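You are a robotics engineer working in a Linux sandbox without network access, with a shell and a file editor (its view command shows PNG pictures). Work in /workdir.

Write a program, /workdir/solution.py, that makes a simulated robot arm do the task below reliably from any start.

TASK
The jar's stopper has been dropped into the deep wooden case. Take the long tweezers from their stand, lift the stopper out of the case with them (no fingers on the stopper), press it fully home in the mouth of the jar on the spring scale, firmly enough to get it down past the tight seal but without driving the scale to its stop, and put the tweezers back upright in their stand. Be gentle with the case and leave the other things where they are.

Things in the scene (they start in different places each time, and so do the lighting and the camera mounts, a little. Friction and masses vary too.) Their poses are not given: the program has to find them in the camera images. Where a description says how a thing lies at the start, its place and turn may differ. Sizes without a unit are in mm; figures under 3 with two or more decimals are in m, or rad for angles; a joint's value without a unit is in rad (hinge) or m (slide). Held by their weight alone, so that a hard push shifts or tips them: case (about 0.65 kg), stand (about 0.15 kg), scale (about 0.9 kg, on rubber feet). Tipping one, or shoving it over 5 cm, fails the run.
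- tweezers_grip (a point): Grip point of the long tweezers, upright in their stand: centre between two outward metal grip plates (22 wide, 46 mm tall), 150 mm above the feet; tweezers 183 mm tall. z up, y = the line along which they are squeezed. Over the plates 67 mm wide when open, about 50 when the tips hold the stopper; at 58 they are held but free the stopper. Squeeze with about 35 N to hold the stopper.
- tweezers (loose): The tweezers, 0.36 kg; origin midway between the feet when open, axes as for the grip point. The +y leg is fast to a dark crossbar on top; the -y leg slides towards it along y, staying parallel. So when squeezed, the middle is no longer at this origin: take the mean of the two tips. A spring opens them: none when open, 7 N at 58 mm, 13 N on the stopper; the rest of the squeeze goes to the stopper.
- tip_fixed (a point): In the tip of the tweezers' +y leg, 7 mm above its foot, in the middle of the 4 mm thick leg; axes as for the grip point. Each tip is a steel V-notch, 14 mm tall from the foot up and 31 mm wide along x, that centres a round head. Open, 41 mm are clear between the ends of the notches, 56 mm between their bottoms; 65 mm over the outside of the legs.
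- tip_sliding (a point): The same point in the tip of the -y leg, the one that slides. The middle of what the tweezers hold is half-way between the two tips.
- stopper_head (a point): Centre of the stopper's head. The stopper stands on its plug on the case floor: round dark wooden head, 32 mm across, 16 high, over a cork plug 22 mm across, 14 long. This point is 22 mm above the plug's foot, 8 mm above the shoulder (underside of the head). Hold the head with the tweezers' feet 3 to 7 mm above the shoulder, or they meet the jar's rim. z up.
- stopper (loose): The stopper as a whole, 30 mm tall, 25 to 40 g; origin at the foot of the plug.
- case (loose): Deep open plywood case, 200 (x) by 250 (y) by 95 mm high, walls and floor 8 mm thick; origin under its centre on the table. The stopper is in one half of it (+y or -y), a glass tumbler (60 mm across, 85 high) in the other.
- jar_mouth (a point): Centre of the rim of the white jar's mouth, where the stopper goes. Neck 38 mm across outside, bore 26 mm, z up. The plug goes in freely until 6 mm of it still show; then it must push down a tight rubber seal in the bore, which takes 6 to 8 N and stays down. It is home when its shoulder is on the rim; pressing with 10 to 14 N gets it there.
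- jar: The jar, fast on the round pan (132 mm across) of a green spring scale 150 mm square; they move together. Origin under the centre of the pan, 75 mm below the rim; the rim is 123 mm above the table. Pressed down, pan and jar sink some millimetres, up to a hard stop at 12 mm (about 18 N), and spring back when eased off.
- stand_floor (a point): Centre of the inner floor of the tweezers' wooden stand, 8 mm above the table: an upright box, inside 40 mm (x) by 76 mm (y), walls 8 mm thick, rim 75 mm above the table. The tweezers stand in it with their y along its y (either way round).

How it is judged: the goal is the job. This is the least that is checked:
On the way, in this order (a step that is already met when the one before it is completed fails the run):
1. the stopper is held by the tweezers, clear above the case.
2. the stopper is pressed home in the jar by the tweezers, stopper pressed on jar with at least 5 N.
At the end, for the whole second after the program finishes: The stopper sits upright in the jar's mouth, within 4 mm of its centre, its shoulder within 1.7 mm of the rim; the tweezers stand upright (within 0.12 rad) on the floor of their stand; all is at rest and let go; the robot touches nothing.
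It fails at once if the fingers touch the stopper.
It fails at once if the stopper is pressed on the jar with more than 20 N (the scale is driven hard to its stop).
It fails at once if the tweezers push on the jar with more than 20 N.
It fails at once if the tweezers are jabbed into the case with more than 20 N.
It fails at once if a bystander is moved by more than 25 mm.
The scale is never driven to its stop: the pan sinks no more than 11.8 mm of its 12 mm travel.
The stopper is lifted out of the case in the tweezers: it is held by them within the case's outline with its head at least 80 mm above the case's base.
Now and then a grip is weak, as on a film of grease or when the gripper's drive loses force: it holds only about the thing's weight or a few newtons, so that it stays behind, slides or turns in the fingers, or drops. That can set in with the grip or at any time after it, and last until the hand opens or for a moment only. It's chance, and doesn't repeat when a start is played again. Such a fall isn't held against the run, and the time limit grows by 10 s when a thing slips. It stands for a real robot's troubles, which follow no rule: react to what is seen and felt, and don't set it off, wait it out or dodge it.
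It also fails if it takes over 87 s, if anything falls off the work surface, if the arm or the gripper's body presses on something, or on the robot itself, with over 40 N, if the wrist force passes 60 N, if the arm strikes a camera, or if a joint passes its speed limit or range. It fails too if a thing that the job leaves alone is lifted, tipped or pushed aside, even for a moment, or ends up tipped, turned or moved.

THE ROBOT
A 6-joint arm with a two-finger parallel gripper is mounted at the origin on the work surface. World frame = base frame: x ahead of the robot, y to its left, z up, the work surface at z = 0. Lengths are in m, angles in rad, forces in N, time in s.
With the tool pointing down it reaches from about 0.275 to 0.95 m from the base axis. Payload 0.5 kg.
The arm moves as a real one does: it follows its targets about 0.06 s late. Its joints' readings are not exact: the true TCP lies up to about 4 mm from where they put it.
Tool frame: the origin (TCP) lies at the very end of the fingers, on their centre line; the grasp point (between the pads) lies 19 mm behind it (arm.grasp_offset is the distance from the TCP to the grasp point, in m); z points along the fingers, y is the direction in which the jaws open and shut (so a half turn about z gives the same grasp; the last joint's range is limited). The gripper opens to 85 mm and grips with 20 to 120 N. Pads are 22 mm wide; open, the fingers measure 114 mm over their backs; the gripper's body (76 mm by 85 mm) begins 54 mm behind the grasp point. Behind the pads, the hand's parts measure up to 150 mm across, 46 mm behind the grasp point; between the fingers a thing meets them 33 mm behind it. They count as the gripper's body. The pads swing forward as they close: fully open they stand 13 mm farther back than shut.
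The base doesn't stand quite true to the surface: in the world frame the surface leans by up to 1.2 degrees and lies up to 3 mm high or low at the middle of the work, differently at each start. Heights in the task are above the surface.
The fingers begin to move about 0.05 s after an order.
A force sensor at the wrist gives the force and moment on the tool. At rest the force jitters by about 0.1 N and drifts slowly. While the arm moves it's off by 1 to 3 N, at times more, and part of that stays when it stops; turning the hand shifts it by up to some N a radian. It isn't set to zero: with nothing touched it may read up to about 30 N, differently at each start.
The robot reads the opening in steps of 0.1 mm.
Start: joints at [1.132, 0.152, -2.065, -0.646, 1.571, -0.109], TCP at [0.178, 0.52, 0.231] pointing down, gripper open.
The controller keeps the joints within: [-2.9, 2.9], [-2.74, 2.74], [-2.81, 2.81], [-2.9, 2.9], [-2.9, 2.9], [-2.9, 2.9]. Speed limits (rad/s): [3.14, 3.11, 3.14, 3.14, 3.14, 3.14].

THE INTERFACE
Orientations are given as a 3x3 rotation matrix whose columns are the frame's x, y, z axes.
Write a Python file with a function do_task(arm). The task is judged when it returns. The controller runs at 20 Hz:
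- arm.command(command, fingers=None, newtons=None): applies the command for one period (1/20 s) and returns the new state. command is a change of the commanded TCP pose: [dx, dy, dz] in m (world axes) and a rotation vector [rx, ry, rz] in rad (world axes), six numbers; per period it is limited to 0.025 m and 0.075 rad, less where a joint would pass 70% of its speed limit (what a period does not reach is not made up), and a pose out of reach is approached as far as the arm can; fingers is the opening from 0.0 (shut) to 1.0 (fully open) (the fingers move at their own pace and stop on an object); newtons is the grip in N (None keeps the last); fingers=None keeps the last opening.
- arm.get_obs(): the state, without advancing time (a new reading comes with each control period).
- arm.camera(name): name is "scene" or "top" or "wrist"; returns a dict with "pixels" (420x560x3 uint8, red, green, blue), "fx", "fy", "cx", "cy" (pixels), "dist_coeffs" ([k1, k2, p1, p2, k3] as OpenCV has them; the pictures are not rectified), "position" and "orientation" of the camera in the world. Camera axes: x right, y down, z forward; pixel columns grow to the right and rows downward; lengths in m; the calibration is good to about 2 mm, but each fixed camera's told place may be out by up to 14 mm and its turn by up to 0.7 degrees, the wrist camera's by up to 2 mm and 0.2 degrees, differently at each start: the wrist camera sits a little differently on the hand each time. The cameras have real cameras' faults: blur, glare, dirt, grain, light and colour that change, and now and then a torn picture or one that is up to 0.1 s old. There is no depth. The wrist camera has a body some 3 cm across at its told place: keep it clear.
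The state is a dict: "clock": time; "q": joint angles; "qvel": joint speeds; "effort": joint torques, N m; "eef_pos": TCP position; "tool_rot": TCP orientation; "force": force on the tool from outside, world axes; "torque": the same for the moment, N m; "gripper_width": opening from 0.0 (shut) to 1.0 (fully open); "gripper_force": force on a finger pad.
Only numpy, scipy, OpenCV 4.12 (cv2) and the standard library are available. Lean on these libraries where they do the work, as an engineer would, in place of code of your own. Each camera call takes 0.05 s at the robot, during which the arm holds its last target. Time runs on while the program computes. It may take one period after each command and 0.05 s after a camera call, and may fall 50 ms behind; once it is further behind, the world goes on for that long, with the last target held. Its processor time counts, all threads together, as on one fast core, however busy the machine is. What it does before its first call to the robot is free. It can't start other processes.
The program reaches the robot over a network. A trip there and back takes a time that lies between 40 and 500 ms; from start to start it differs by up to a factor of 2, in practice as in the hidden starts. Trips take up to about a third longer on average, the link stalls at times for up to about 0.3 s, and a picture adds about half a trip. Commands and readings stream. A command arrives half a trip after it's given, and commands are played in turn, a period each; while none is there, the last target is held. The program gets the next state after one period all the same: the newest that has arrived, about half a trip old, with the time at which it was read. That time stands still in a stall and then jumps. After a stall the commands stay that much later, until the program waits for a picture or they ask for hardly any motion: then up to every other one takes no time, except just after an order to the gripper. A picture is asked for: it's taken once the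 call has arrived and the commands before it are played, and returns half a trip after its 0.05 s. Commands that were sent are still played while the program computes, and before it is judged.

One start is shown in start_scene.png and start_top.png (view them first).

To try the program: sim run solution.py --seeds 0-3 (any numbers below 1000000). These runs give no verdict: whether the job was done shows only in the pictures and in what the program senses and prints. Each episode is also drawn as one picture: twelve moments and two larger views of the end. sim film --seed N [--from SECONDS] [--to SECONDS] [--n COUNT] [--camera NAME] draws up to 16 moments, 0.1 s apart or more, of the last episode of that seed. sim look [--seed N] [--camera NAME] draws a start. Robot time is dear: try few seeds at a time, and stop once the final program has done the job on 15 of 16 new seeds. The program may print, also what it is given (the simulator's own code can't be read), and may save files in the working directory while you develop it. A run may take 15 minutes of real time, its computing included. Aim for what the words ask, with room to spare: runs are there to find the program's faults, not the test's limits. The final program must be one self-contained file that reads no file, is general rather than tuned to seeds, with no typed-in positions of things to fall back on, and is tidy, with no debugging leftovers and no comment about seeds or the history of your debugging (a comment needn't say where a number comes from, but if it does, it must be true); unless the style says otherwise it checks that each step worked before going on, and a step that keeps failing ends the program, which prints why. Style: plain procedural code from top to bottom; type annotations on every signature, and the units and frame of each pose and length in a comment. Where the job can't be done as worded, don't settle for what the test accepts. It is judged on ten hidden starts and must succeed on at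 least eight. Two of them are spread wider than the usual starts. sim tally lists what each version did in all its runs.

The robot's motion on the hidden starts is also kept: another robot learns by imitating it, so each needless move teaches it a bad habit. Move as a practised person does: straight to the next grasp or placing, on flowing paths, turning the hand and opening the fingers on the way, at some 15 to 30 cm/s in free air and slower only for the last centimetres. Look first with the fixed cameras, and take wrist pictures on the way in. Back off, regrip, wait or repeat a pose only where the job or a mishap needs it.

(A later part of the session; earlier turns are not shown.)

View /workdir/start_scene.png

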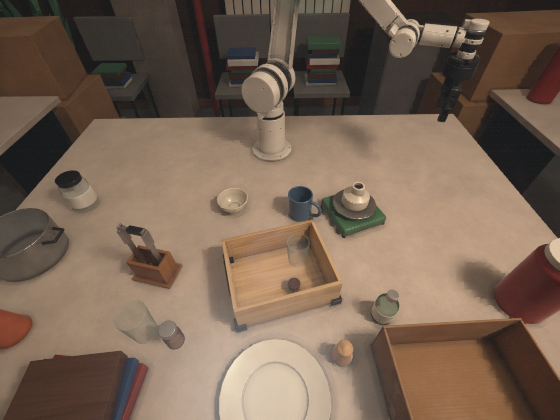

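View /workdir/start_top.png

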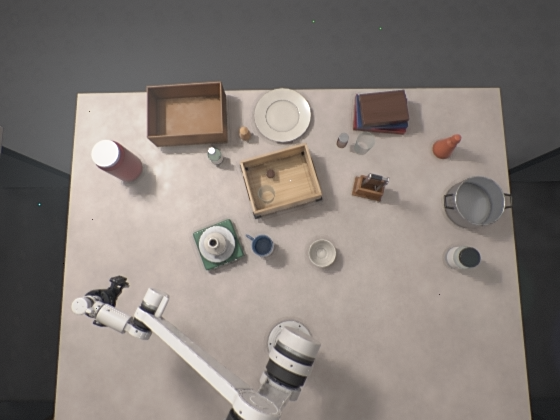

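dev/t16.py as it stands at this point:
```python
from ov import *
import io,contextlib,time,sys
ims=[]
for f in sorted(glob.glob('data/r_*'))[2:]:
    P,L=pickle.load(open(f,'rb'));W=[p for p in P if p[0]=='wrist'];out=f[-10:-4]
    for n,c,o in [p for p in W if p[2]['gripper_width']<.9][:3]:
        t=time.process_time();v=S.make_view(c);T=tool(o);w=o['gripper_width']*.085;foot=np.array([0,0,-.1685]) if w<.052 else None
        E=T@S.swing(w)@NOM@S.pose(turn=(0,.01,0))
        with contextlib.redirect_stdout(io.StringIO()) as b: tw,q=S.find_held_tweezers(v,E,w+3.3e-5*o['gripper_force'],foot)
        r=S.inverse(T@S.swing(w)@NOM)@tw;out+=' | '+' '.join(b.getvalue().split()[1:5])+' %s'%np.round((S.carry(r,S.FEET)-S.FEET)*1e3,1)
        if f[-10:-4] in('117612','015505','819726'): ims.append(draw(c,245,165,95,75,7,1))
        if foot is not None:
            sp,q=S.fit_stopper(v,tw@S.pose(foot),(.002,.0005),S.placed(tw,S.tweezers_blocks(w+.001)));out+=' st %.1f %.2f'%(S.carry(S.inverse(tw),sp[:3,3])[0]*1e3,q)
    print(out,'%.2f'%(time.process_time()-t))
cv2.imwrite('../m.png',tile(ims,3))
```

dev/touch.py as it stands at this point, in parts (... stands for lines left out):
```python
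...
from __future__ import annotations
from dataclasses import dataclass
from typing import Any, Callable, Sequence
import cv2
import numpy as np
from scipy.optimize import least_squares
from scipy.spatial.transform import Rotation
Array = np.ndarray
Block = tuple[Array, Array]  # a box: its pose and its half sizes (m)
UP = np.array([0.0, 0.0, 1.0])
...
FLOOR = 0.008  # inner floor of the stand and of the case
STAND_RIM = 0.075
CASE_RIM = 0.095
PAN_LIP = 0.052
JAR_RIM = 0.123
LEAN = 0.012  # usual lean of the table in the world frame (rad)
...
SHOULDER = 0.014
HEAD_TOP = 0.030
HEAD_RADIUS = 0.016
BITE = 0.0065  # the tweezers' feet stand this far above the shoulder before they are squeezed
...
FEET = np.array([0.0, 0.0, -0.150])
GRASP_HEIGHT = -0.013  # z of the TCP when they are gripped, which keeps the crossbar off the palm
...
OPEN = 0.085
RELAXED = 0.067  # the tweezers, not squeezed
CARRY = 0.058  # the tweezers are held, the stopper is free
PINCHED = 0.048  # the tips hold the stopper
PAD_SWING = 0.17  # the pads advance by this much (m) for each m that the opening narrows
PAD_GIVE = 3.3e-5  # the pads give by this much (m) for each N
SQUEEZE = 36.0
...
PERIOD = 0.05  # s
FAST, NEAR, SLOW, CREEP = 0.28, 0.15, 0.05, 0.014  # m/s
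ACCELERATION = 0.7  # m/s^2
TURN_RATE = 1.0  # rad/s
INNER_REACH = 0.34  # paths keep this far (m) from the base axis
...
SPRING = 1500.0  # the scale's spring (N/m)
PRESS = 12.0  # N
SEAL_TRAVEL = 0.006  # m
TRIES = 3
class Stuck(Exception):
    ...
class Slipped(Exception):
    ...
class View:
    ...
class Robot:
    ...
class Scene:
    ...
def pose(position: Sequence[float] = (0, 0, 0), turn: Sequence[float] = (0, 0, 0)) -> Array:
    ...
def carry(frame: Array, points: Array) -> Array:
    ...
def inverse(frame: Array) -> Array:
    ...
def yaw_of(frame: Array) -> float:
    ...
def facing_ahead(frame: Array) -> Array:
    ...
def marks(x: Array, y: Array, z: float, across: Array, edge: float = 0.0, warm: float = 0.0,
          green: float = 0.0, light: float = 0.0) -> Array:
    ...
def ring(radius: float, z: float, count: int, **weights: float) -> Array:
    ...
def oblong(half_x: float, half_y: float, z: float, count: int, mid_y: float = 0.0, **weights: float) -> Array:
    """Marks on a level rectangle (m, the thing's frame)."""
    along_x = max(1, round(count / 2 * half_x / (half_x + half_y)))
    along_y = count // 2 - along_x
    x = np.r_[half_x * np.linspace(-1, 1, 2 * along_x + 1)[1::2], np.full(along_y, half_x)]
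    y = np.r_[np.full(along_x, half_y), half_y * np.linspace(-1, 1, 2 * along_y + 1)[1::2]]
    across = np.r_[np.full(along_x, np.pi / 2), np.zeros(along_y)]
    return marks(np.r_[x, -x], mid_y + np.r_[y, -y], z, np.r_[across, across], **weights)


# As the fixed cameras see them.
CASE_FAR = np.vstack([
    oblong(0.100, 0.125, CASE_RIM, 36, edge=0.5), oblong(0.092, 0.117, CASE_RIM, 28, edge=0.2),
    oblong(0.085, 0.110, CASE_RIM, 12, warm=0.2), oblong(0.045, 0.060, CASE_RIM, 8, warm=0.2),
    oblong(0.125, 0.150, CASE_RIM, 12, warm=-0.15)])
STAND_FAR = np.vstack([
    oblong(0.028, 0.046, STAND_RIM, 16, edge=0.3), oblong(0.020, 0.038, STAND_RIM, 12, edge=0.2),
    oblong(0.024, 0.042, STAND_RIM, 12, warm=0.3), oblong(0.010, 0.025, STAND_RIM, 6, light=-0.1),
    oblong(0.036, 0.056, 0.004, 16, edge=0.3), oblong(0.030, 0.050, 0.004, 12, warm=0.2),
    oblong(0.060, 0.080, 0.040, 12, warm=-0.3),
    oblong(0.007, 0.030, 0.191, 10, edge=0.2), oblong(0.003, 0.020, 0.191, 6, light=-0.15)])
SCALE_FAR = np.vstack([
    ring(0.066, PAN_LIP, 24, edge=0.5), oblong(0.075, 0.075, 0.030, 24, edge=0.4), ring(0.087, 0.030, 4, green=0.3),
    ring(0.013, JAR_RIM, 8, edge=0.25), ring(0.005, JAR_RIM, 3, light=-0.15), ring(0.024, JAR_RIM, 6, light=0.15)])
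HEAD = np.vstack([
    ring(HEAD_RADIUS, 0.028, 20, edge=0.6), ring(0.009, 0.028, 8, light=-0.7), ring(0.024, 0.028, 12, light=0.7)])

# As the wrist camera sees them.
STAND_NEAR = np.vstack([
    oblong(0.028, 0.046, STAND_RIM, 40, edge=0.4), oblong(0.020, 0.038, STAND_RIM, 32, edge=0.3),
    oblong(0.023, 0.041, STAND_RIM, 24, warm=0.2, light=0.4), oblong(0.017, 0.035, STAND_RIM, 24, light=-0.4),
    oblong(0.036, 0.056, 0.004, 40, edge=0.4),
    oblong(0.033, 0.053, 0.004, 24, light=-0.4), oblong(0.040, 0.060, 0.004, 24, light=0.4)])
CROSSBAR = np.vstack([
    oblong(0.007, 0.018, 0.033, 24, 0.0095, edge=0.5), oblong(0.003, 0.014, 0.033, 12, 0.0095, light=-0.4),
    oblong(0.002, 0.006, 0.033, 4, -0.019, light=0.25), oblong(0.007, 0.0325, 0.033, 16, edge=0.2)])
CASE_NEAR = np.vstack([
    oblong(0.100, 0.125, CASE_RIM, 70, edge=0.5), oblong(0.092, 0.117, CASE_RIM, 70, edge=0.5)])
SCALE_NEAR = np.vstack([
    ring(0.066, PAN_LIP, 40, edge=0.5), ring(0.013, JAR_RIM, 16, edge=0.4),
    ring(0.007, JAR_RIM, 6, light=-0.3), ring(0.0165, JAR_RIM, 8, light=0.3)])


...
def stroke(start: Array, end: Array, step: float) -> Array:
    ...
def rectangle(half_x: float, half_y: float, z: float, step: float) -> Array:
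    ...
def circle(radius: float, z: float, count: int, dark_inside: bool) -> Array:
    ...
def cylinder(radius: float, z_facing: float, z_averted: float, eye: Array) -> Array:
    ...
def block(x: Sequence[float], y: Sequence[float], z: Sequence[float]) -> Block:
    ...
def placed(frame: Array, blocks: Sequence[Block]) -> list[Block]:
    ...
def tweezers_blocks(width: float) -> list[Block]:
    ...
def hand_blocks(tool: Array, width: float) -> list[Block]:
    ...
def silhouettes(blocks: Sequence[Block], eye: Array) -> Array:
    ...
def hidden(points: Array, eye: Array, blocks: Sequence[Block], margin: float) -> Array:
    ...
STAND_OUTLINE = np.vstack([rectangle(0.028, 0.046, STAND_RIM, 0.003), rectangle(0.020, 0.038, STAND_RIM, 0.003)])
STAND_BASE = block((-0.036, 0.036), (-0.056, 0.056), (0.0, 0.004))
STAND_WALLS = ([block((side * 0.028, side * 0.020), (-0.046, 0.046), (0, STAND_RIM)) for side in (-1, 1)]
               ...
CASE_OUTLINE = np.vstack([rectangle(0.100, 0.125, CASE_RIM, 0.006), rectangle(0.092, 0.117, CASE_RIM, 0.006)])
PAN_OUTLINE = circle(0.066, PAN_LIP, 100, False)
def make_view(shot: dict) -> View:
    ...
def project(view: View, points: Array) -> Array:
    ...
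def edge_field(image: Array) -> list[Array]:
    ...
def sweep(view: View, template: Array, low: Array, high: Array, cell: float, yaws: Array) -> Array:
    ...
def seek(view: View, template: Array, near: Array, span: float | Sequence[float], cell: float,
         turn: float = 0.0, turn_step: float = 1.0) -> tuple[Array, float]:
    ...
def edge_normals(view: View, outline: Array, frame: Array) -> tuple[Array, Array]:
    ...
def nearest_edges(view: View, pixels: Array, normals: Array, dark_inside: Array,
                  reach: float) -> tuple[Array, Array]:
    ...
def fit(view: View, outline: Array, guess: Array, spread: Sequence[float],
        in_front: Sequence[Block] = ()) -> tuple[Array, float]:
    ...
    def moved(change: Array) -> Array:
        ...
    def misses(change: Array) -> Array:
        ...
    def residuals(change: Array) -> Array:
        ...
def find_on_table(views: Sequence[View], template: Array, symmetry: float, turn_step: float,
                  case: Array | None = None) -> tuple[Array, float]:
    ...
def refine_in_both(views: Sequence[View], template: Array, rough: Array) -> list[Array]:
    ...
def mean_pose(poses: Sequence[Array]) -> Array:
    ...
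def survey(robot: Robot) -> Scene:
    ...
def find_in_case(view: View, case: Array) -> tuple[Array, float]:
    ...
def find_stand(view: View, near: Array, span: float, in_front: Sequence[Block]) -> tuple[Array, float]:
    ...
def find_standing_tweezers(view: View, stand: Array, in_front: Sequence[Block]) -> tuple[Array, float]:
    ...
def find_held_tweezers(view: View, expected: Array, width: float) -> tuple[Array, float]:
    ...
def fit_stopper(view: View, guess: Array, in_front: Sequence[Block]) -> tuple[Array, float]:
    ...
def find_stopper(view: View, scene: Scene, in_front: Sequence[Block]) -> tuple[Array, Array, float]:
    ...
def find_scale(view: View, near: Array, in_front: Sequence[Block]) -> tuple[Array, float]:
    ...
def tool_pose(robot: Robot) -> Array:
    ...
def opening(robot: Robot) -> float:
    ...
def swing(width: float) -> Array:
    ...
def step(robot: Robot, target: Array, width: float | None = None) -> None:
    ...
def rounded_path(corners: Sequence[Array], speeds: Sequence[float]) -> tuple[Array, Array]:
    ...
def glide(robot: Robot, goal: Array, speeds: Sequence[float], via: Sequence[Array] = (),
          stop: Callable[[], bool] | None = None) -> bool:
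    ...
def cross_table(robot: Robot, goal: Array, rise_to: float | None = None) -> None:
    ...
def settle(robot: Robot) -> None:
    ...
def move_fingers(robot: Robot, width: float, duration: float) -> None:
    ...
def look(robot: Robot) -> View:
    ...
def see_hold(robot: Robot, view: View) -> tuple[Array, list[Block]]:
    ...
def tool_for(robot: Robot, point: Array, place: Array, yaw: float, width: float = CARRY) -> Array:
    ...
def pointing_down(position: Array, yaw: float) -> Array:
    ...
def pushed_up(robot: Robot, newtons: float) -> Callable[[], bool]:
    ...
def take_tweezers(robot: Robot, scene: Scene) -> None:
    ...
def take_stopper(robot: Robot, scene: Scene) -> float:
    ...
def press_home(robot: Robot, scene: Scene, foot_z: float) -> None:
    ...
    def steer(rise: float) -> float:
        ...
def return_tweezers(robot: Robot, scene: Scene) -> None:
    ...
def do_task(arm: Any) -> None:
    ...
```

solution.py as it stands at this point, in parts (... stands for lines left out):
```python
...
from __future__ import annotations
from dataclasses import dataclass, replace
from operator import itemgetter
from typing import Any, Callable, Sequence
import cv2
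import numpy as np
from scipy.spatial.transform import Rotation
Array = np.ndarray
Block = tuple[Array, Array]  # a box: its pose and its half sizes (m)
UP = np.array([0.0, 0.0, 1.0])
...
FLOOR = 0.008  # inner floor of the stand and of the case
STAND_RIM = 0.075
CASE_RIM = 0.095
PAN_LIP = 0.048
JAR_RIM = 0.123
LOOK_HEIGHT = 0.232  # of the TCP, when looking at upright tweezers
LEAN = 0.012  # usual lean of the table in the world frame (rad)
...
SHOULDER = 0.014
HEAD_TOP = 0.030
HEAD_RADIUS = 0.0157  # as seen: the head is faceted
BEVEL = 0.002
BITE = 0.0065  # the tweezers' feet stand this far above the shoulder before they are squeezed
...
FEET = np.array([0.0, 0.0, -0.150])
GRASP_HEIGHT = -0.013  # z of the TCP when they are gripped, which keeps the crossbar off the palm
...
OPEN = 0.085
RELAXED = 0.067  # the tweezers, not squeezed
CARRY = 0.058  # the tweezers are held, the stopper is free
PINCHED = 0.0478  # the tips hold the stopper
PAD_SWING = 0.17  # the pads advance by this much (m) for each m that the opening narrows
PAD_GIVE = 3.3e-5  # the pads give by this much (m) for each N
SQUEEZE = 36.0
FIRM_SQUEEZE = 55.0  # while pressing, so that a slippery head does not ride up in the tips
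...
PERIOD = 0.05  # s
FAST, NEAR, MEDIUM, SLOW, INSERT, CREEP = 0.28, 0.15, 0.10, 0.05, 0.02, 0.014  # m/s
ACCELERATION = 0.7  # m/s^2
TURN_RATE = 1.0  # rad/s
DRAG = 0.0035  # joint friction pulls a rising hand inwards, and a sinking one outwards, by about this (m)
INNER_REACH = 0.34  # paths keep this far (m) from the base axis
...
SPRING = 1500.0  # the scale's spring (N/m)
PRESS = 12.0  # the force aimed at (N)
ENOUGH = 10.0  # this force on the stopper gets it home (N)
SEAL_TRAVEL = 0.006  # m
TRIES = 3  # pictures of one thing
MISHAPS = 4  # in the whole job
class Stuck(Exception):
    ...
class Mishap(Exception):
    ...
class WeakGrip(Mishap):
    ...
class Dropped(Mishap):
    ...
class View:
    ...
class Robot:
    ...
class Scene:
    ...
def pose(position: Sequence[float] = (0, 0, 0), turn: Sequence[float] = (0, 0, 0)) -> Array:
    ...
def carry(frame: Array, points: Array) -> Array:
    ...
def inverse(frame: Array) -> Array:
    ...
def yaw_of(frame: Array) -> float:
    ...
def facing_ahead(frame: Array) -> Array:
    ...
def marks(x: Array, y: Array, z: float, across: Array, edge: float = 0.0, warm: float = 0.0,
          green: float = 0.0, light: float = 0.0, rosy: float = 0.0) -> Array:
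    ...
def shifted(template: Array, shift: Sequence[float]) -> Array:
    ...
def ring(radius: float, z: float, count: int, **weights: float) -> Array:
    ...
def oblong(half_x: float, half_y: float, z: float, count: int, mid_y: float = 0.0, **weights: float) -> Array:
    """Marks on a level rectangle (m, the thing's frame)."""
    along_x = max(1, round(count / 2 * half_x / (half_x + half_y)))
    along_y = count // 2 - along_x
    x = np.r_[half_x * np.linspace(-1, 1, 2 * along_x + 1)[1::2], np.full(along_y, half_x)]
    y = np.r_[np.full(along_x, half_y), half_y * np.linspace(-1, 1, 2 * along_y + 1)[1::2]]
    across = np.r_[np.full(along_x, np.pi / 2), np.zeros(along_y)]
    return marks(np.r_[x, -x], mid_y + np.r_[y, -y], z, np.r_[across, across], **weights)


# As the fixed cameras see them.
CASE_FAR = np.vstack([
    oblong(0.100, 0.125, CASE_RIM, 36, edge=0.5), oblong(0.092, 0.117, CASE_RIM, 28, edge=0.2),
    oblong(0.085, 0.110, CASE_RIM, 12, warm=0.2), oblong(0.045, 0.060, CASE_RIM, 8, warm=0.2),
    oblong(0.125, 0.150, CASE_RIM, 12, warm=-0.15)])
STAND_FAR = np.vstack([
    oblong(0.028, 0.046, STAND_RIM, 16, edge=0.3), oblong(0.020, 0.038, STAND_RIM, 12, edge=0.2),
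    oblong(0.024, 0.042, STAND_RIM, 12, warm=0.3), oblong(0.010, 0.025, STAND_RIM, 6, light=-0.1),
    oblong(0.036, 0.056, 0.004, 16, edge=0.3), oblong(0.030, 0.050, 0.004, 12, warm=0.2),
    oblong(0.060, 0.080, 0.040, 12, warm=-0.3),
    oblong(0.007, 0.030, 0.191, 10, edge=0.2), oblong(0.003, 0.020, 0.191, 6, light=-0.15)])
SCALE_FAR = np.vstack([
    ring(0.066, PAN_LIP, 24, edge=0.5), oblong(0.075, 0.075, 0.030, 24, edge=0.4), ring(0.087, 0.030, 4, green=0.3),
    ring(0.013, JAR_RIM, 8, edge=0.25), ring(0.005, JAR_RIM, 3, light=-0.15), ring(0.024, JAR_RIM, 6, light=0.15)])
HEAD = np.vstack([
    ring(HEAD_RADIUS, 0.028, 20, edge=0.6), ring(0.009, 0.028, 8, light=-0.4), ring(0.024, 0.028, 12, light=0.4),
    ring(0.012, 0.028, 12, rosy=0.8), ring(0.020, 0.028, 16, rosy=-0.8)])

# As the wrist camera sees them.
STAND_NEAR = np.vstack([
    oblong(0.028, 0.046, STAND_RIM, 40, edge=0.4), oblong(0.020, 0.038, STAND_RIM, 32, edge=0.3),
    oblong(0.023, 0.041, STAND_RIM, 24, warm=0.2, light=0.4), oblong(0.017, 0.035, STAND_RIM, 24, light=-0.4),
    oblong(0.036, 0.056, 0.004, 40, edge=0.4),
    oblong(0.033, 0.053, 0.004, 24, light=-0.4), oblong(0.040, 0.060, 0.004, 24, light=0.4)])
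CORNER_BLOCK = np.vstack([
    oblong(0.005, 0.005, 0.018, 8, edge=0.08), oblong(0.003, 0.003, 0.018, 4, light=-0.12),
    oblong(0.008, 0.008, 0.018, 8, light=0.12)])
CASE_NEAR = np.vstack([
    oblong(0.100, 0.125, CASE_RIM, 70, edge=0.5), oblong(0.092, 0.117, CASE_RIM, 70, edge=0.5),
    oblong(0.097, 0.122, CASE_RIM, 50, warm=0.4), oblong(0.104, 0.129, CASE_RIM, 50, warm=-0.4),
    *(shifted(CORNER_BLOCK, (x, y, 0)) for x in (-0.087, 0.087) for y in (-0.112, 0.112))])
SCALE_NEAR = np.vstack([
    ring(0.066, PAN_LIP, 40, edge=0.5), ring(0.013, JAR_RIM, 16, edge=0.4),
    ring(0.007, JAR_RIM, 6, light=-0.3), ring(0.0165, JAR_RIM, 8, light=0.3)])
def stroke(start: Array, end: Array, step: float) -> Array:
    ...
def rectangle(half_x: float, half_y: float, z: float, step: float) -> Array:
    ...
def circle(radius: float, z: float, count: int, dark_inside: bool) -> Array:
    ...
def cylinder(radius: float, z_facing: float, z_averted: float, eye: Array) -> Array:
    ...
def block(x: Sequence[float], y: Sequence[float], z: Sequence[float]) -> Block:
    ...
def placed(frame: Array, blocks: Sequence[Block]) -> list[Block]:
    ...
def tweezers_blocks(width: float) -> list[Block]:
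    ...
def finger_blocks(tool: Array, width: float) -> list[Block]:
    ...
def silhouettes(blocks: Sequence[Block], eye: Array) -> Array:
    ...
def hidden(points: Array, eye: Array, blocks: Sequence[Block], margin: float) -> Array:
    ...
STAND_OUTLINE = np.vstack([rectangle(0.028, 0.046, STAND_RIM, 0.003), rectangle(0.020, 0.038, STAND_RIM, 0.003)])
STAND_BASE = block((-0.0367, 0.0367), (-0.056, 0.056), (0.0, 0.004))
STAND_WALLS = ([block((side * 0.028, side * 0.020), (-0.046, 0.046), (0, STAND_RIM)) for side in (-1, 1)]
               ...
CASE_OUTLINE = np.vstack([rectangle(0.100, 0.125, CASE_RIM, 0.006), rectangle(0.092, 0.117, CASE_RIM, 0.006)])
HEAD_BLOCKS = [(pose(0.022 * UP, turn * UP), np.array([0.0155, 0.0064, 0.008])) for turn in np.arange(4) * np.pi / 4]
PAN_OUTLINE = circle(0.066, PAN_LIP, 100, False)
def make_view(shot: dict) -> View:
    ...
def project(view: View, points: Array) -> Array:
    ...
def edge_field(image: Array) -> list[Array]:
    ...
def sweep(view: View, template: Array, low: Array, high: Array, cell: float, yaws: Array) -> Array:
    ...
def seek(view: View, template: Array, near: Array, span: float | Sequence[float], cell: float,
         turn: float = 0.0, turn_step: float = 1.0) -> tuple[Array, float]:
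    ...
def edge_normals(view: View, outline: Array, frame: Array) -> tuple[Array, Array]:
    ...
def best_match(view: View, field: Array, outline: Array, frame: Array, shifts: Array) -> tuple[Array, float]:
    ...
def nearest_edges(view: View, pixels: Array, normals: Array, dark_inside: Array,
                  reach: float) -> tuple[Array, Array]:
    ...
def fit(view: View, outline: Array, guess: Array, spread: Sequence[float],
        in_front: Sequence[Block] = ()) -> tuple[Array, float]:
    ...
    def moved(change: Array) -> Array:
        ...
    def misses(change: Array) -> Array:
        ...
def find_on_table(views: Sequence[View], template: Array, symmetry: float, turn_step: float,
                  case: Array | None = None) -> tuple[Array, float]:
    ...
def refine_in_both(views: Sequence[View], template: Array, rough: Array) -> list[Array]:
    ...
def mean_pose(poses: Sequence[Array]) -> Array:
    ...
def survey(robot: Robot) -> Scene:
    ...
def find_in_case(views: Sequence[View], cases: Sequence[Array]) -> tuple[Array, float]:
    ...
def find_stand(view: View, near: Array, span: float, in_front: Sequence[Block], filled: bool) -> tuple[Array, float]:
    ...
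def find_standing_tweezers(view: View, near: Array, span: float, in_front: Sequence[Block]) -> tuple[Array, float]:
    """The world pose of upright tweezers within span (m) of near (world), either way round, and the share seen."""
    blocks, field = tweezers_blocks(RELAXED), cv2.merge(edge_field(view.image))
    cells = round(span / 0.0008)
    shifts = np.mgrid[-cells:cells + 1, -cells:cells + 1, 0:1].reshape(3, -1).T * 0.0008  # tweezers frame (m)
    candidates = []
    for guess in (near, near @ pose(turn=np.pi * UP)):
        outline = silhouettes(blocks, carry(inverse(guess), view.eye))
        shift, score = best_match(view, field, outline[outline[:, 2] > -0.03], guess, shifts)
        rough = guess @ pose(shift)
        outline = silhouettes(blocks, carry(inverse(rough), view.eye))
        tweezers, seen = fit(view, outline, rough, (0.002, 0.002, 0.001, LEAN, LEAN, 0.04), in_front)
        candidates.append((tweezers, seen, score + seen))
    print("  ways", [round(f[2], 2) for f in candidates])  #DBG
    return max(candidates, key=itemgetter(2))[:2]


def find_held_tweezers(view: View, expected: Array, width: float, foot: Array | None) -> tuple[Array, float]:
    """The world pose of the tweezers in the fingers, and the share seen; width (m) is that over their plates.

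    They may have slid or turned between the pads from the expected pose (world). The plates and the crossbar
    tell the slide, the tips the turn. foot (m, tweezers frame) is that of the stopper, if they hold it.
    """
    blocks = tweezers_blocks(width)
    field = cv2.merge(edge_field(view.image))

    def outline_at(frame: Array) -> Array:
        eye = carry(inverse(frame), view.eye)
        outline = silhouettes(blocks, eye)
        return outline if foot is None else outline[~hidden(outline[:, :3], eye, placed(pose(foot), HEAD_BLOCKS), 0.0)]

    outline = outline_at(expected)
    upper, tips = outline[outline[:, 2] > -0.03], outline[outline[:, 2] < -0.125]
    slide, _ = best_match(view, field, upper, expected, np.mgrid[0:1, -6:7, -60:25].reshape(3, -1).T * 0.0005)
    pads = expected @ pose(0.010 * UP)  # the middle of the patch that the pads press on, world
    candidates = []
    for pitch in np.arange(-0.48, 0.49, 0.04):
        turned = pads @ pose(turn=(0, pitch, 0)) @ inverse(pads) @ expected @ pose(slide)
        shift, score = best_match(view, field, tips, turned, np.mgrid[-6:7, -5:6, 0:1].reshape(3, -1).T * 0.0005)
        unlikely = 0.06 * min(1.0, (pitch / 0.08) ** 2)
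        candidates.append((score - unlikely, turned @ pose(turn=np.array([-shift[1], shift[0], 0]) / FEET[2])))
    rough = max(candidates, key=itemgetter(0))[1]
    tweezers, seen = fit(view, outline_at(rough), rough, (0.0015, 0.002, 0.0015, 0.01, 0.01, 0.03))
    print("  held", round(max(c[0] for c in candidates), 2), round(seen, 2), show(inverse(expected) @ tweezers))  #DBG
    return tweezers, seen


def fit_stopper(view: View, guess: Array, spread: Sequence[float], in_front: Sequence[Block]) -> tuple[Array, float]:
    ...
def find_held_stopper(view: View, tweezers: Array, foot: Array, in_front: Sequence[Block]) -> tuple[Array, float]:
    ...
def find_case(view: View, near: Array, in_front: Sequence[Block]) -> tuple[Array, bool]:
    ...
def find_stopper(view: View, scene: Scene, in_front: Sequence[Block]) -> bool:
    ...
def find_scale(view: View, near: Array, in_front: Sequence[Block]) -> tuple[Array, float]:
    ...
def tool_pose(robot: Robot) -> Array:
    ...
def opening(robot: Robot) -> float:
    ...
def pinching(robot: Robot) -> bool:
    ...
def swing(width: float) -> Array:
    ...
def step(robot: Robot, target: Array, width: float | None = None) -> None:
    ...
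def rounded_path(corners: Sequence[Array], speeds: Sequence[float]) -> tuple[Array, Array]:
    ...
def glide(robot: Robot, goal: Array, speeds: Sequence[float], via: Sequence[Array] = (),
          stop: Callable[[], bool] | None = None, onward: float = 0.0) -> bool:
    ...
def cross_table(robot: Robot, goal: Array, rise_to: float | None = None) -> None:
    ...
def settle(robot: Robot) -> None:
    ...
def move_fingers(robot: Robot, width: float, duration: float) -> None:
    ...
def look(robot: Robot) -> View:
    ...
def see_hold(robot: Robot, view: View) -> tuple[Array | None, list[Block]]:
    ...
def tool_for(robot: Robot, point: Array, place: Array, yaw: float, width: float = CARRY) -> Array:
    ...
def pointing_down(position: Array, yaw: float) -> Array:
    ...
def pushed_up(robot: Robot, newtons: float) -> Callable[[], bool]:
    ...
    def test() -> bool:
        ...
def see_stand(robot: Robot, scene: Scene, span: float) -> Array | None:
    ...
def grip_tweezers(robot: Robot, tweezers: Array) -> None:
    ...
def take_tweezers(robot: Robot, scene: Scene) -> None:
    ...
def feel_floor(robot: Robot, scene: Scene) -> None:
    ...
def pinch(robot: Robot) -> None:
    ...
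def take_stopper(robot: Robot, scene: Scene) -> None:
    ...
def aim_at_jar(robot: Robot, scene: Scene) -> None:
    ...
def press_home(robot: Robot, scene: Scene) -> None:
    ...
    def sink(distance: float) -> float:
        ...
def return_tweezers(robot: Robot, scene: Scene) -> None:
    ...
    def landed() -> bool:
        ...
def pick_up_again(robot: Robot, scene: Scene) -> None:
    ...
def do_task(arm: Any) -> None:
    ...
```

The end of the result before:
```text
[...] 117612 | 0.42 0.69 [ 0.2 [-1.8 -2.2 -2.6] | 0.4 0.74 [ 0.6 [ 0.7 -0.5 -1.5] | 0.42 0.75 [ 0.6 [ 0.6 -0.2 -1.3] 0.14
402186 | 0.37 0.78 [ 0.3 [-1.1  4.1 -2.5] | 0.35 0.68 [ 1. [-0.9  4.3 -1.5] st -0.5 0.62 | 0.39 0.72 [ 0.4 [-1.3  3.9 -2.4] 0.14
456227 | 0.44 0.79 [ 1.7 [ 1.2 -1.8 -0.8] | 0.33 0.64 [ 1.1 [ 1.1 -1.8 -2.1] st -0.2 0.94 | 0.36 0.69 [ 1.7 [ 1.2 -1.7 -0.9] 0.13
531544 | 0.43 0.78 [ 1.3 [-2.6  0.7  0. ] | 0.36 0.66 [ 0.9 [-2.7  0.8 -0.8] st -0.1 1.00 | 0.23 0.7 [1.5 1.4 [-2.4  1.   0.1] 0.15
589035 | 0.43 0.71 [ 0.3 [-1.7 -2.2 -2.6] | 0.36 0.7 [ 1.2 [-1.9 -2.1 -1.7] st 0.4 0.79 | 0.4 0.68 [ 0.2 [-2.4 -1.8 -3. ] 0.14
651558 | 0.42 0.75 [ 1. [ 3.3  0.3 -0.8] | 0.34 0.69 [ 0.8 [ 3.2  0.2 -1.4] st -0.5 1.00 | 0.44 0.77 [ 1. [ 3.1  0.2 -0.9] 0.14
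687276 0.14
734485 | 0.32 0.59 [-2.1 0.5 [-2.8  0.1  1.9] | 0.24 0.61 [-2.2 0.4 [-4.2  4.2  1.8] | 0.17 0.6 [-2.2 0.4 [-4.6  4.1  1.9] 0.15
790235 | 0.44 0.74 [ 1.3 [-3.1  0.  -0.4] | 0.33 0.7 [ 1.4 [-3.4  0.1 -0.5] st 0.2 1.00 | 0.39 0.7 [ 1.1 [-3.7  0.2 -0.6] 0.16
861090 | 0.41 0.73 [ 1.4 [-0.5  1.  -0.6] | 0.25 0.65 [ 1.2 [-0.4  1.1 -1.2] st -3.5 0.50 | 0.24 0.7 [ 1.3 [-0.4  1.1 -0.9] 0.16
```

```bash
cd /workdir; python3 - <<'E'
s=open('solution.py').read()
def rep(a,b,n=1):
    global s
    assert s.count(a)==n,(a,s.count(a))
    s=s.replace(a,b)
rep("CORNER_BLOCK = np","""CROSSBAR = np.vstack([
    oblong(0.007, 0.018, 0.033, 24, 0.0095, edge=0.5), oblong(0.003, 0.014, 0.033, 12, 0.0095, light=-0.4),
    oblong(0.002, 0.006, 0.033, 4, -0.019, light=0.25), oblong(0.007, 0.0325, 0.033, 16, edge=0.2)])
CORNER_BLOCK = np""")
rep("""        candidates.append((tweezers, seen, score + seen))
""","""        _, crossbar_score = seek(view, CROSSBAR, rough, 0.0014, 0.0007)
        candidates.append((tweezers, seen, score + seen + crossbar_score))
""")
open('solution.py','w').write(s)
E
cd dev; python3 t26.py | grep -v '|' | awk '{gsub(/[][,]/,"");gsub(/np.float64\(|\)/,""); d=$2-$3; printf "%.2f ", d<0?-d:d}'; echo
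python3 t16.py > a.txt; cp ../solution.py keep.py
sed -i 's/np.mgrid\[0:1, -6:7, -60:25\].reshape(3, -1).T \* 0.0005/np.mgrid[-10:11:2, -6:7, -60:25:2].reshape(3, -1).T * 0.0005/' ../solution.py; python3 t16.py > b.txt; cp keep.py ../solution.py
for f in a b; do sed -E 's/ (\[[^]|]*) \[/ [/g' $f.txt | tail -45 > $f.2; done; paste -d'\n' a.2 b.2 | cut -c1-150
```

```text
0.81 0.69 0.65 0.72 0.70 0.02 0.91 0.00 0.91 0.84 0.85 0.67 0.63 0.67 0.76 0.75 0.99 0.46 0.73 0.59 0.74 0.61 0.80 0.66 0.75 0.70 0.63 0.54 0.72 0.77 1.07 1.06 0.84 0.78 0.78 0.72 0.84 0.75 1.06 0.90 1.01 0.94 0.73 0.55 0.85 0.81 0.87 0.96 0.82 0.58 0.83 0.63 1.13 1.05 0.81 0.61 0.78 0.59 0.78 0.50 0.63 0.50 0.58 0.64 0.78 0.24 0.79 0.62 0.94 0.70 0.81 
410928 | 0.4 0.7 [-3.8  1.6 -0.1] | 0.37 0.66 [-2.8  1.6 -0.3] st 0.1 1.00 | 0.35 0.7 [-2.7  1.6 -0.4] 0.11
410928 | 0.4 0.72 [-3.6  1.6  0.7] | 0.37 0.66 [-2.8  1.6 -0.3] st 0.1 1.00 | 0.35 0.7 [-2.7  1.6 -0.4] 0.27
411661 | 0.38 0.82 [-2.2  0.3 -1.3] | 0.3 0.76 [-1.4  0.2 -2. ] st 0.5 1.00 | 0.34 0.81 [-1.   0.2 -1.3] 0.12
411661 | 0.38 0.82 [-2.2  0.3 -1.3] | 0.3 0.75 [-1.4  0.2 -2. ] st 0.5 1.00 | 0.34 0.81 [-1.   0.2 -1.3] 0.32
411771 | 0.51 0.83 [-1.3 -0.  -0.9] | 0.33 0.64 [ 0.1  0.1 -1.4] st 0.2 0.93 | 0.34 0.75 [ 0.2 -0.  -0.8] 0.12
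411771 | 0.51 0.83 [-1.3 -0.  -0.9] | 0.34 0.64 [ 0.2  0.1 -1.4] st 0.1 0.93 | 0.34 0.75 [ 0.2 -0.  -0.8] 0.27
412887 | 0.33 0.72 [ 2.4  0.2 -0.9] | 0.36 0.63 [ 3.9  0.2 -1.2] st 0.5 0.57 | 0.35 0.64 [ 4.1  0.4 -0.9] st 0.6 0.57 0.14
412887 | 0.33 0.72 [ 2.5  0.2 -0.9] | 0.36 0.67 [ 3.8  0.2 -1.9] st 0.5 0.57 | 0.36 0.68 [ 4.   0.3 -1.6] st 0.4 0.57 0.22
437815 | 0.42 0.71 [-2.3  0.6 -2.8] | 0.33 0.64 [-1.5  0.7 -2.6] st 0.6 1.00 | 0.35 0.71 [-1.4  0.  -1.8] 0.13
437815 | 0.42 0.7 [-2.3  0.6 -2.9] | 0.33 0.66 [-1.6  0.7 -2.9] st 0.6 1.00 | 0.35 0.73 [-1.5  0.  -2.4] 0.29
446606 | 0.29 0.67 [-2.6 -1.3 -2.3] | 0.35 0.7 [-3.  -1.2 -2.8] st 0.7 1.00 | 0.33 0.66 [-2.8 -1.1 -3. ] 0.17
446606 | 0.3 0.69 [-2.7 -1.3 -2.2] | 0.35 0.7 [-3.  -1.2 -2.8] st 0.7 1.00 | 0.33 0.66 [-2.8 -1.1 -3. ] 0.28
601984 | 0.35 0.76 [-3.  -0.6  0. ] | 0.32 0.73 [-3.3 -0.6 -0.3] st 0.3 1.00 | 0.34 0.8 [-3.3 -0.7  0.1] 0.14
601984 | 0.35 0.76 [-3.  -0.6  0. ] | 0.32 0.72 [-3.3 -0.6 -0.2] st 0.4 1.00 | 0.34 0.8 [-3.3 -0.7  0.1] 0.25
603862 | 0.32 0.62 [-2.5 -0.3 -0.5] | 0.34 0.67 [-3.  -0.1  0.3] st 0.2 1.00 | 0.33 0.72 [-3.2 -0.3 -1. ] 0.13
603862 | 0.32 0.62 [-2.5 -0.3 -0.5] | 0.35 0.65 [-3.  -0.1  0.7] st 0.4 1.00 | 0.33 0.72 [-3.2 -0.3 -0.9] 0.25
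604677 | 0.41 0.72 [-1.5  0.5  0.2] | 0.37 0.72 [-1.9  0.3 -0.2] st 0.1 1.00 | 0.36 0.78 [-1.4  0.5  0.4] 0.14
604677 | 0.4 0.71 [-1.5  0.5  0.5] | 0.37 0.72 [-1.9  0.3 -0.2] st 0.1 1.00 | 0.36 0.75 [-1.4  0.5  0.9] 0.30
616946 | 0.34 0.65 [ 2.7  1.4 -0.1] | 0.29 0.64 [ 2.1  1.5 -2.7] st -1.4 0.89 | 0.34 0.56 [ 2.   1.4 -3.7] 0.13
616946 | 0.33 0.65 [2.8 1.3 0.6] | 0.28 0.55 [ 2.2  1.4 -1.2] st -1.1 0.83 | 0.34 0.68 [2.9 1.2 0.4] 0.26
819726 | 0.36 0.72 [-2.2  2.  -0.5] | 0.34 0.72 [-2.5  2.6 -0.6] st 0.3 1.00 | 0.33 0.77 [-2.2  2.3 -0.6] 0.14
819726 | 0.37 0.69 [-2.1  2.   0.4] | 0.33 0.75 [-2.5  2.6 -0.3] st 0.3 1.00 | 0.32 0.78 [-2.2  2.3 -0.4] 0.27
820164 | 0.46 0.77 [ 0.7 -1.  -0.7] | 0.33 0.73 [ 0.3 -1.1 -1.3] st 0.4 1.00 | 0.38 0.74 [ 1.1 -0.9 -0.4] 0.12
820164 | 0.46 0.77 [ 0.7 -1.  -0.7] | 0.33 0.73 [ 0.3 -1.1 -1.3] st 0.4 1.00 | 0.38 0.74 [ 1.1 -0.9 -0.4] 0.27
820761 | 0.43 0.77 [ 1.1  0.  -1.2] | 0.31 0.69 [ 1.1 -0.1 -0.2] st 0.2 1.00 | 0.43 0.7 [ 0.9  0.2 -1.2] 0.11
820761 | 0.43 0.77 [ 1.1  0.  -1. ] | 0.31 0.69 [ 1.1 -0.1 -0.2] st 0.2 1.00 | 0.43 0.71 [ 1.   0.2 -0.4] 0.27
821995 | 0.44 0.73 [-2.3 -1.2 -0.8] | 0.37 0.65 [-2.9 -1.6 -2.3] st -0.2 1.00 | 0.31 0.73 [-2.9 -1.4 -1.3] 0.14
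821995 | 0.43 0.74 [-2.3 -1.3 -0.6] | 0.37 0.63 [-2.9 -1.5 -2. ] st -0.1 1.00 | 0.32 0.74 [-2.9 -1.4 -0.9] 0.28
848585 | 0.39 0.78 [-1.1  4.3 -2.5] | 0.38 0.67 [-1.   4.3 -1.8] st 2.5 0.93 | 0.36 0.68 [-0.8  4.2 -2.2] st 2.7 0.64 0.14
848585 | 0.39 0.78 [-1.1  4.3 -2.5] | 0.38 0.69 [-1.   4.3 -1.9] st 2.5 0.93 | 0.35 0.71 [-0.7  4.2 -1.6] st 2.8 0.57 0.27
849433 | 0.42 0.81 [-0.  -0.9 -0.3] | 0.31 0.62 [-0.1 -1.2 -1.3] st -0.4 1.00 | 0.42 0.72 [ 0.1 -0.9 -0.7] 0.16
849433 | 0.42 0.77 [ 0.1 -1.   0.4] | 0.31 0.62 [-0.1 -1.2 -1.3] st -0.4 1.00 | 0.43 0.74 [ 0.1 -0.9 -0.1] 0.25
853942 | 0.42 0.73 [-2.5 -0.1 -1. ] | 0.35 0.73 [-2.6 -0.5 -1.2] st 0.2 1.00 | 0.37 0.71 [-1.8  0.1 -0.9] 0.17
853942 | 0.42 0.73 [-2.4 -0.1 -0.3] | 0.35 0.71 [-2.6 -0.5 -0.8] st 0.3 1.00 | 0.36 0.73 [-1.9  0.1 -0.4] 0.24
856382 | 0.42 0.79 [-1.   1.  -2.3] | 0.33 0.73 [-1.4  1.3 -1.8] st 0.3 1.00 | 0.37 0.78 [-0.8  1.1 -2.1] 0.15
856382 | 0.41 0.78 [-1.   1.  -2.4] | 0.33 0.72 [-1.5  1.3 -2.1] st 0.2 1.00 | 0.36 0.76 [-0.8  1.1 -2.3] 0.25
014356 | 0.39 0.69 [-1.6 -2.2 -3.2] | 0.37 0.72 [-1.9 -2.  -4.6] st 0.3 1.00 | 0.4 0.71 [-1.6 -2.1 -2.2] 0.14
014356 | 0.39 0.69 [-1.6 -2.2 -3.2] | 0.37 0.72 [-1.9 -2.  -4.5] st 0.4 1.00 | 0.4 0.71 [-1.6 -2.1 -2.2] 0.35
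015225 | 0.27 0.68 [ 2.7  0.1 -0.8] | 0.33 0.69 [ 2.4  0.5 -0.2] st 0.5 1.00 | 0.37 0.68 [ 3.6 -0.1 -1.6] 0.13
015225 | 0.29 0.69 [ 2.6  0.  -0.6] | 0.33 0.69 [ 2.4  0.5 -0.2] st 0.5 1.00 | 0.39 0.65 [ 3.6 -0.1 -1.3] 0.28
015505 | 0.45 0.71 [-1.8 -1.6 -0.4] | 0.25 0.64 [-1.6 -1.3 -0.5] st -0.6 1.00 | 0.43 0.69 [-2.  -1.6 -0.4] 0.16
015505 | 0.45 0.71 [-1.8 -1.6 -0.4] | 0.25 0.64 [-1.6 -1.3 -0.5] st -0.6 1.00 | 0.43 0.71 [-2.  -1.6 -0.4] 0.29
019228 | 0.31 0.74 [ 0.7  2.4 -0.4] | 0.35 0.72 [ 0.5  1.9 -1.3] st 0.3 1.00 | 0.41 0.78 [ 0.6  1.7 -0.6] 0.14
019228 | 0.31 0.74 [ 0.7  2.4 -0.4] | 0.35 0.69 [ 0.4  2.  -1.6] st 0.2 1.00 | 0.41 0.78 [ 0.6  1.7 -0.6] 0.37
036692 | 0.45 0.8 [ 1.  -1.8 -1. ] | 0.26 0.65 [ 1.  -1.8 -2.1] st 0.3 0.21 | 0.27 0.67 [ 0.9 -1.7 -2. ] st -0.1 0.29 0.13
036692 | 0.46 0.79 [ 0.9 -1.8 -0.8] | 0.26 0.65 [ 1.1 -1.9 -1.7] st 0.2 0.36 | 0.26 0.65 [ 1.  -1.7 -1.6] st -0.1 0.21 0.25
045134 | 0.47 0.76 [-2.3 -0.3 -1.1] | 0.36 0.67 [-2.8 -0.6 -2.5] st -0.0 0.94 | 0.4 0.67 [-2.5 -0.1 -1.1] 0.16
045134 | 0.48 0.79 [-2.3 -0.3 -0.8] | 0.36 0.67 [-2.8 -0.6 -2.5] st -0.0 0.94 | 0.4 0.67 [-2.5 -0.1 -0.9] 0.34
051588 | 0.33 0.76 [ 0.4  2.7 -0.4] | 0.38 0.67 [ 0.6  2.6 -1.1] st 0.7 1.00 | 0.31 0.8 [ 1.1  2.5 -0.3] 0.15
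051588 | 0.34 0.76 [ 0.4  2.7 -0.2] | 0.39 0.71 [0.8 2.8 0.1] st 0.9 1.00 | 0.31 0.77 [ 1.1  2.5 -0. ] 0.33
062309 | 0.43 0.77 [-2.5  0.8  0.2] | 0.36 0.67 [-2.7  0.9 -0.6] st 0.0 1.00 | 0.24 0.72 [-2.6  1.1  0.2] 0.17
062309 | 0.44 0.77 [-2.5  0.8  0.6] | 0.36 0.68 [-2.7  0.9 -0. ] st 0.2 1.00 | 0.25 0.7 [-2.5  1.1  0.7] 0.24
065338 | 0.26 0.65 [-0.   0.  -0.1] | 0.39 0.66 [-0.2  0.1 -1.4] st 0.0 1.00 | 0.32 0.68 [ 0.3  0.3 -0.5] 0.14
065338 | 0.26 0.65 [-0.   0.  -0.1] | 0.39 0.66 [-0.2  0.1 -1.4] st 0.0 1.00 | 0.32 0.71 [ 0.2  0.2 -0.4] 0.26
079448 | 0.4 0.64 [ 0.8  0.8 -0.8] | 0.37 0.6 [ 0.7  0.5 -1.8] st -0.3 0.94 | 0.41 0.64 [ 0.8  1.  -1.1] 0.14
079448 | 0.4 0.65 [ 0.7  0.8 -0.5] | 0.37 0.64 [ 1.   0.4 -0.8] st -0.3 0.94 | 0.41 0.63 [ 0.7  1.  -0.7] 0.34
086053 | 0.33 0.74 [ 0.7 -0.3 -1.1] | 0.28 0.65 [ 0.7 -0.1 -1.3] st -0.0 1.00 | 0.23 0.66 [ 1.6 -0.4 -0.6] 0.13
086053 | 0.34 0.73 [ 0.7 -0.3 -1. ] | 0.28 0.67 [ 0.8 -0.  -0.6] st 0.1 1.00 | 0.24 0.69 [ 1.6 -0.4 -0.4] 0.30
117612 | 0.42 0.69 [-1.8 -2.2 -2.6] | 0.4 0.74 [ 0.7 -0.5 -1.5] | 0.42 0.75 [ 0.6 -0.2 -1.3] 0.15
117612 | 0.42 0.7 [-1.7 -2.2 -2.6] | 0.4 0.74 [ 0.7 -0.5 -1.5] | 0.42 0.75 [ 0.6 -0.2 -1.3] 0.31
402186 | 0.37 0.78 [-1.1  4.1 -2.5] | 0.35 0.68 [-0.9  4.3 -1.5] st -0.5 0.62 | 0.39 0.72 [-1.3  3.9 -2.4] 0.14
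402186 | 0.37 0.78 [-1.1  4.1 -2.5] | 0.35 0.68 [-0.9  4.3 -1.5] st -0.5 0.62 | 0.39 0.72 [-1.3  3.9 -2.4] 0.32
456227 | 0.44 0.79 [ 1.2 -1.8 -0.8] | 0.33 0.64 [ 1.1 -1.8 -2.1] st -0.2 0.94 | 0.36 0.69 [ 1.2 -1.7 -0.9] 0.14
456227 | 0.46 0.76 [ 1.3 -1.9 -0.4] | 0.33 0.65 [ 1.2 -1.8 -1.3] st -0.2 0.94 | 0.36 0.72 [ 1.2 -1.7 -0.6] 0.27
531544 | 0.43 0.78 [-2.6  0.7  0. ] | 0.36 0.66 [-2.7  0.8 -0.8] st -0.1 1.00 | 0.23 0.7 [-2.4  1.   0.1] 0.13
531544 | 0.44 0.78 [-2.5  0.7  0.4] | 0.36 0.66 [-2.6  0.8  0. ] st -0.0 1.00 | 0.24 0.71 [-2.4  1.   0.6] 0.25
589035 | 0.43 0.71 [-1.7 -2.2 -2.6] | 0.36 0.7 [-1.9 -2.1 -1.7] st 0.4 0.79 | 0.4 0.68 [-2.4 -1.8 -3. ] 0.14
589035 | 0.44 0.7 [-1.6 -2.2 -2.3] | 0.36 0.7 [-1.9 -2.1 -1.7] st 0.4 0.79 | 0.4 0.68 [-2.3 -1.8 -3. ] 0.31
651558 | 0.42 0.75 [ 3.3  0.3 -0.8] | 0.34 0.69 [ 3.2  0.2 -1.4] st -0.5 1.00 | 0.44 0.77 [ 3.1  0.2 -0.9] 0.12
651558 | 0.42 0.77 [ 3.3  0.3 -0.5] | 0.34 0.69 [ 3.2  0.2 -1.4] st -0.5 1.00 | 0.45 0.75 [ 3.1  0.2 -0.6] 0.24
687276 0.12
687276 0.25
734485 | 0.32 0.59 [-2.8  0.1  1.9] | 0.24 0.61 [-4.2  4.2  1.8] | 0.17 0.6 [-4.6  4.1  1.9] 0.14
734485 | 0.35 0.65 [-3.1  0.3 -0. ] | 0.25 0.64 [-4.3  4.3  0.8] | 0.25 0.62 [-4.7  4.2  0.8] 0.28
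790235 | 0.44 0.74 [-3.1  0.  -0.4] | 0.33 0.7 [-3.4  0.1 -0.5] st 0.2 1.00 | 0.39 0.7 [-3.7  0.2 -0.6] 0.16
790235 | 0.45 0.72 [-2.8 -0.   0.8] | 0.32 0.69 [-3.3  0.1 -0.3] st 0.2 1.00 | 0.37 0.71 [-3.7  0.2 -0.3] 0.28
861090 | 0.41 0.73 [-0.5  1.  -0.6] | 0.25 0.65 [-0.4  1.1 -1.2] st -3.5 0.50 | 0.24 0.7 [-0.4  1.1 -0.9] 0.13
861090 | 0.42 0.75 [-0.5  1.  -0.4] | 0.25 0.61 [-0.4  1.1 -0.9] st -3.4 0.50 | 0.24 0.75 [-0.4  1.1 -0.5] 0.26
```

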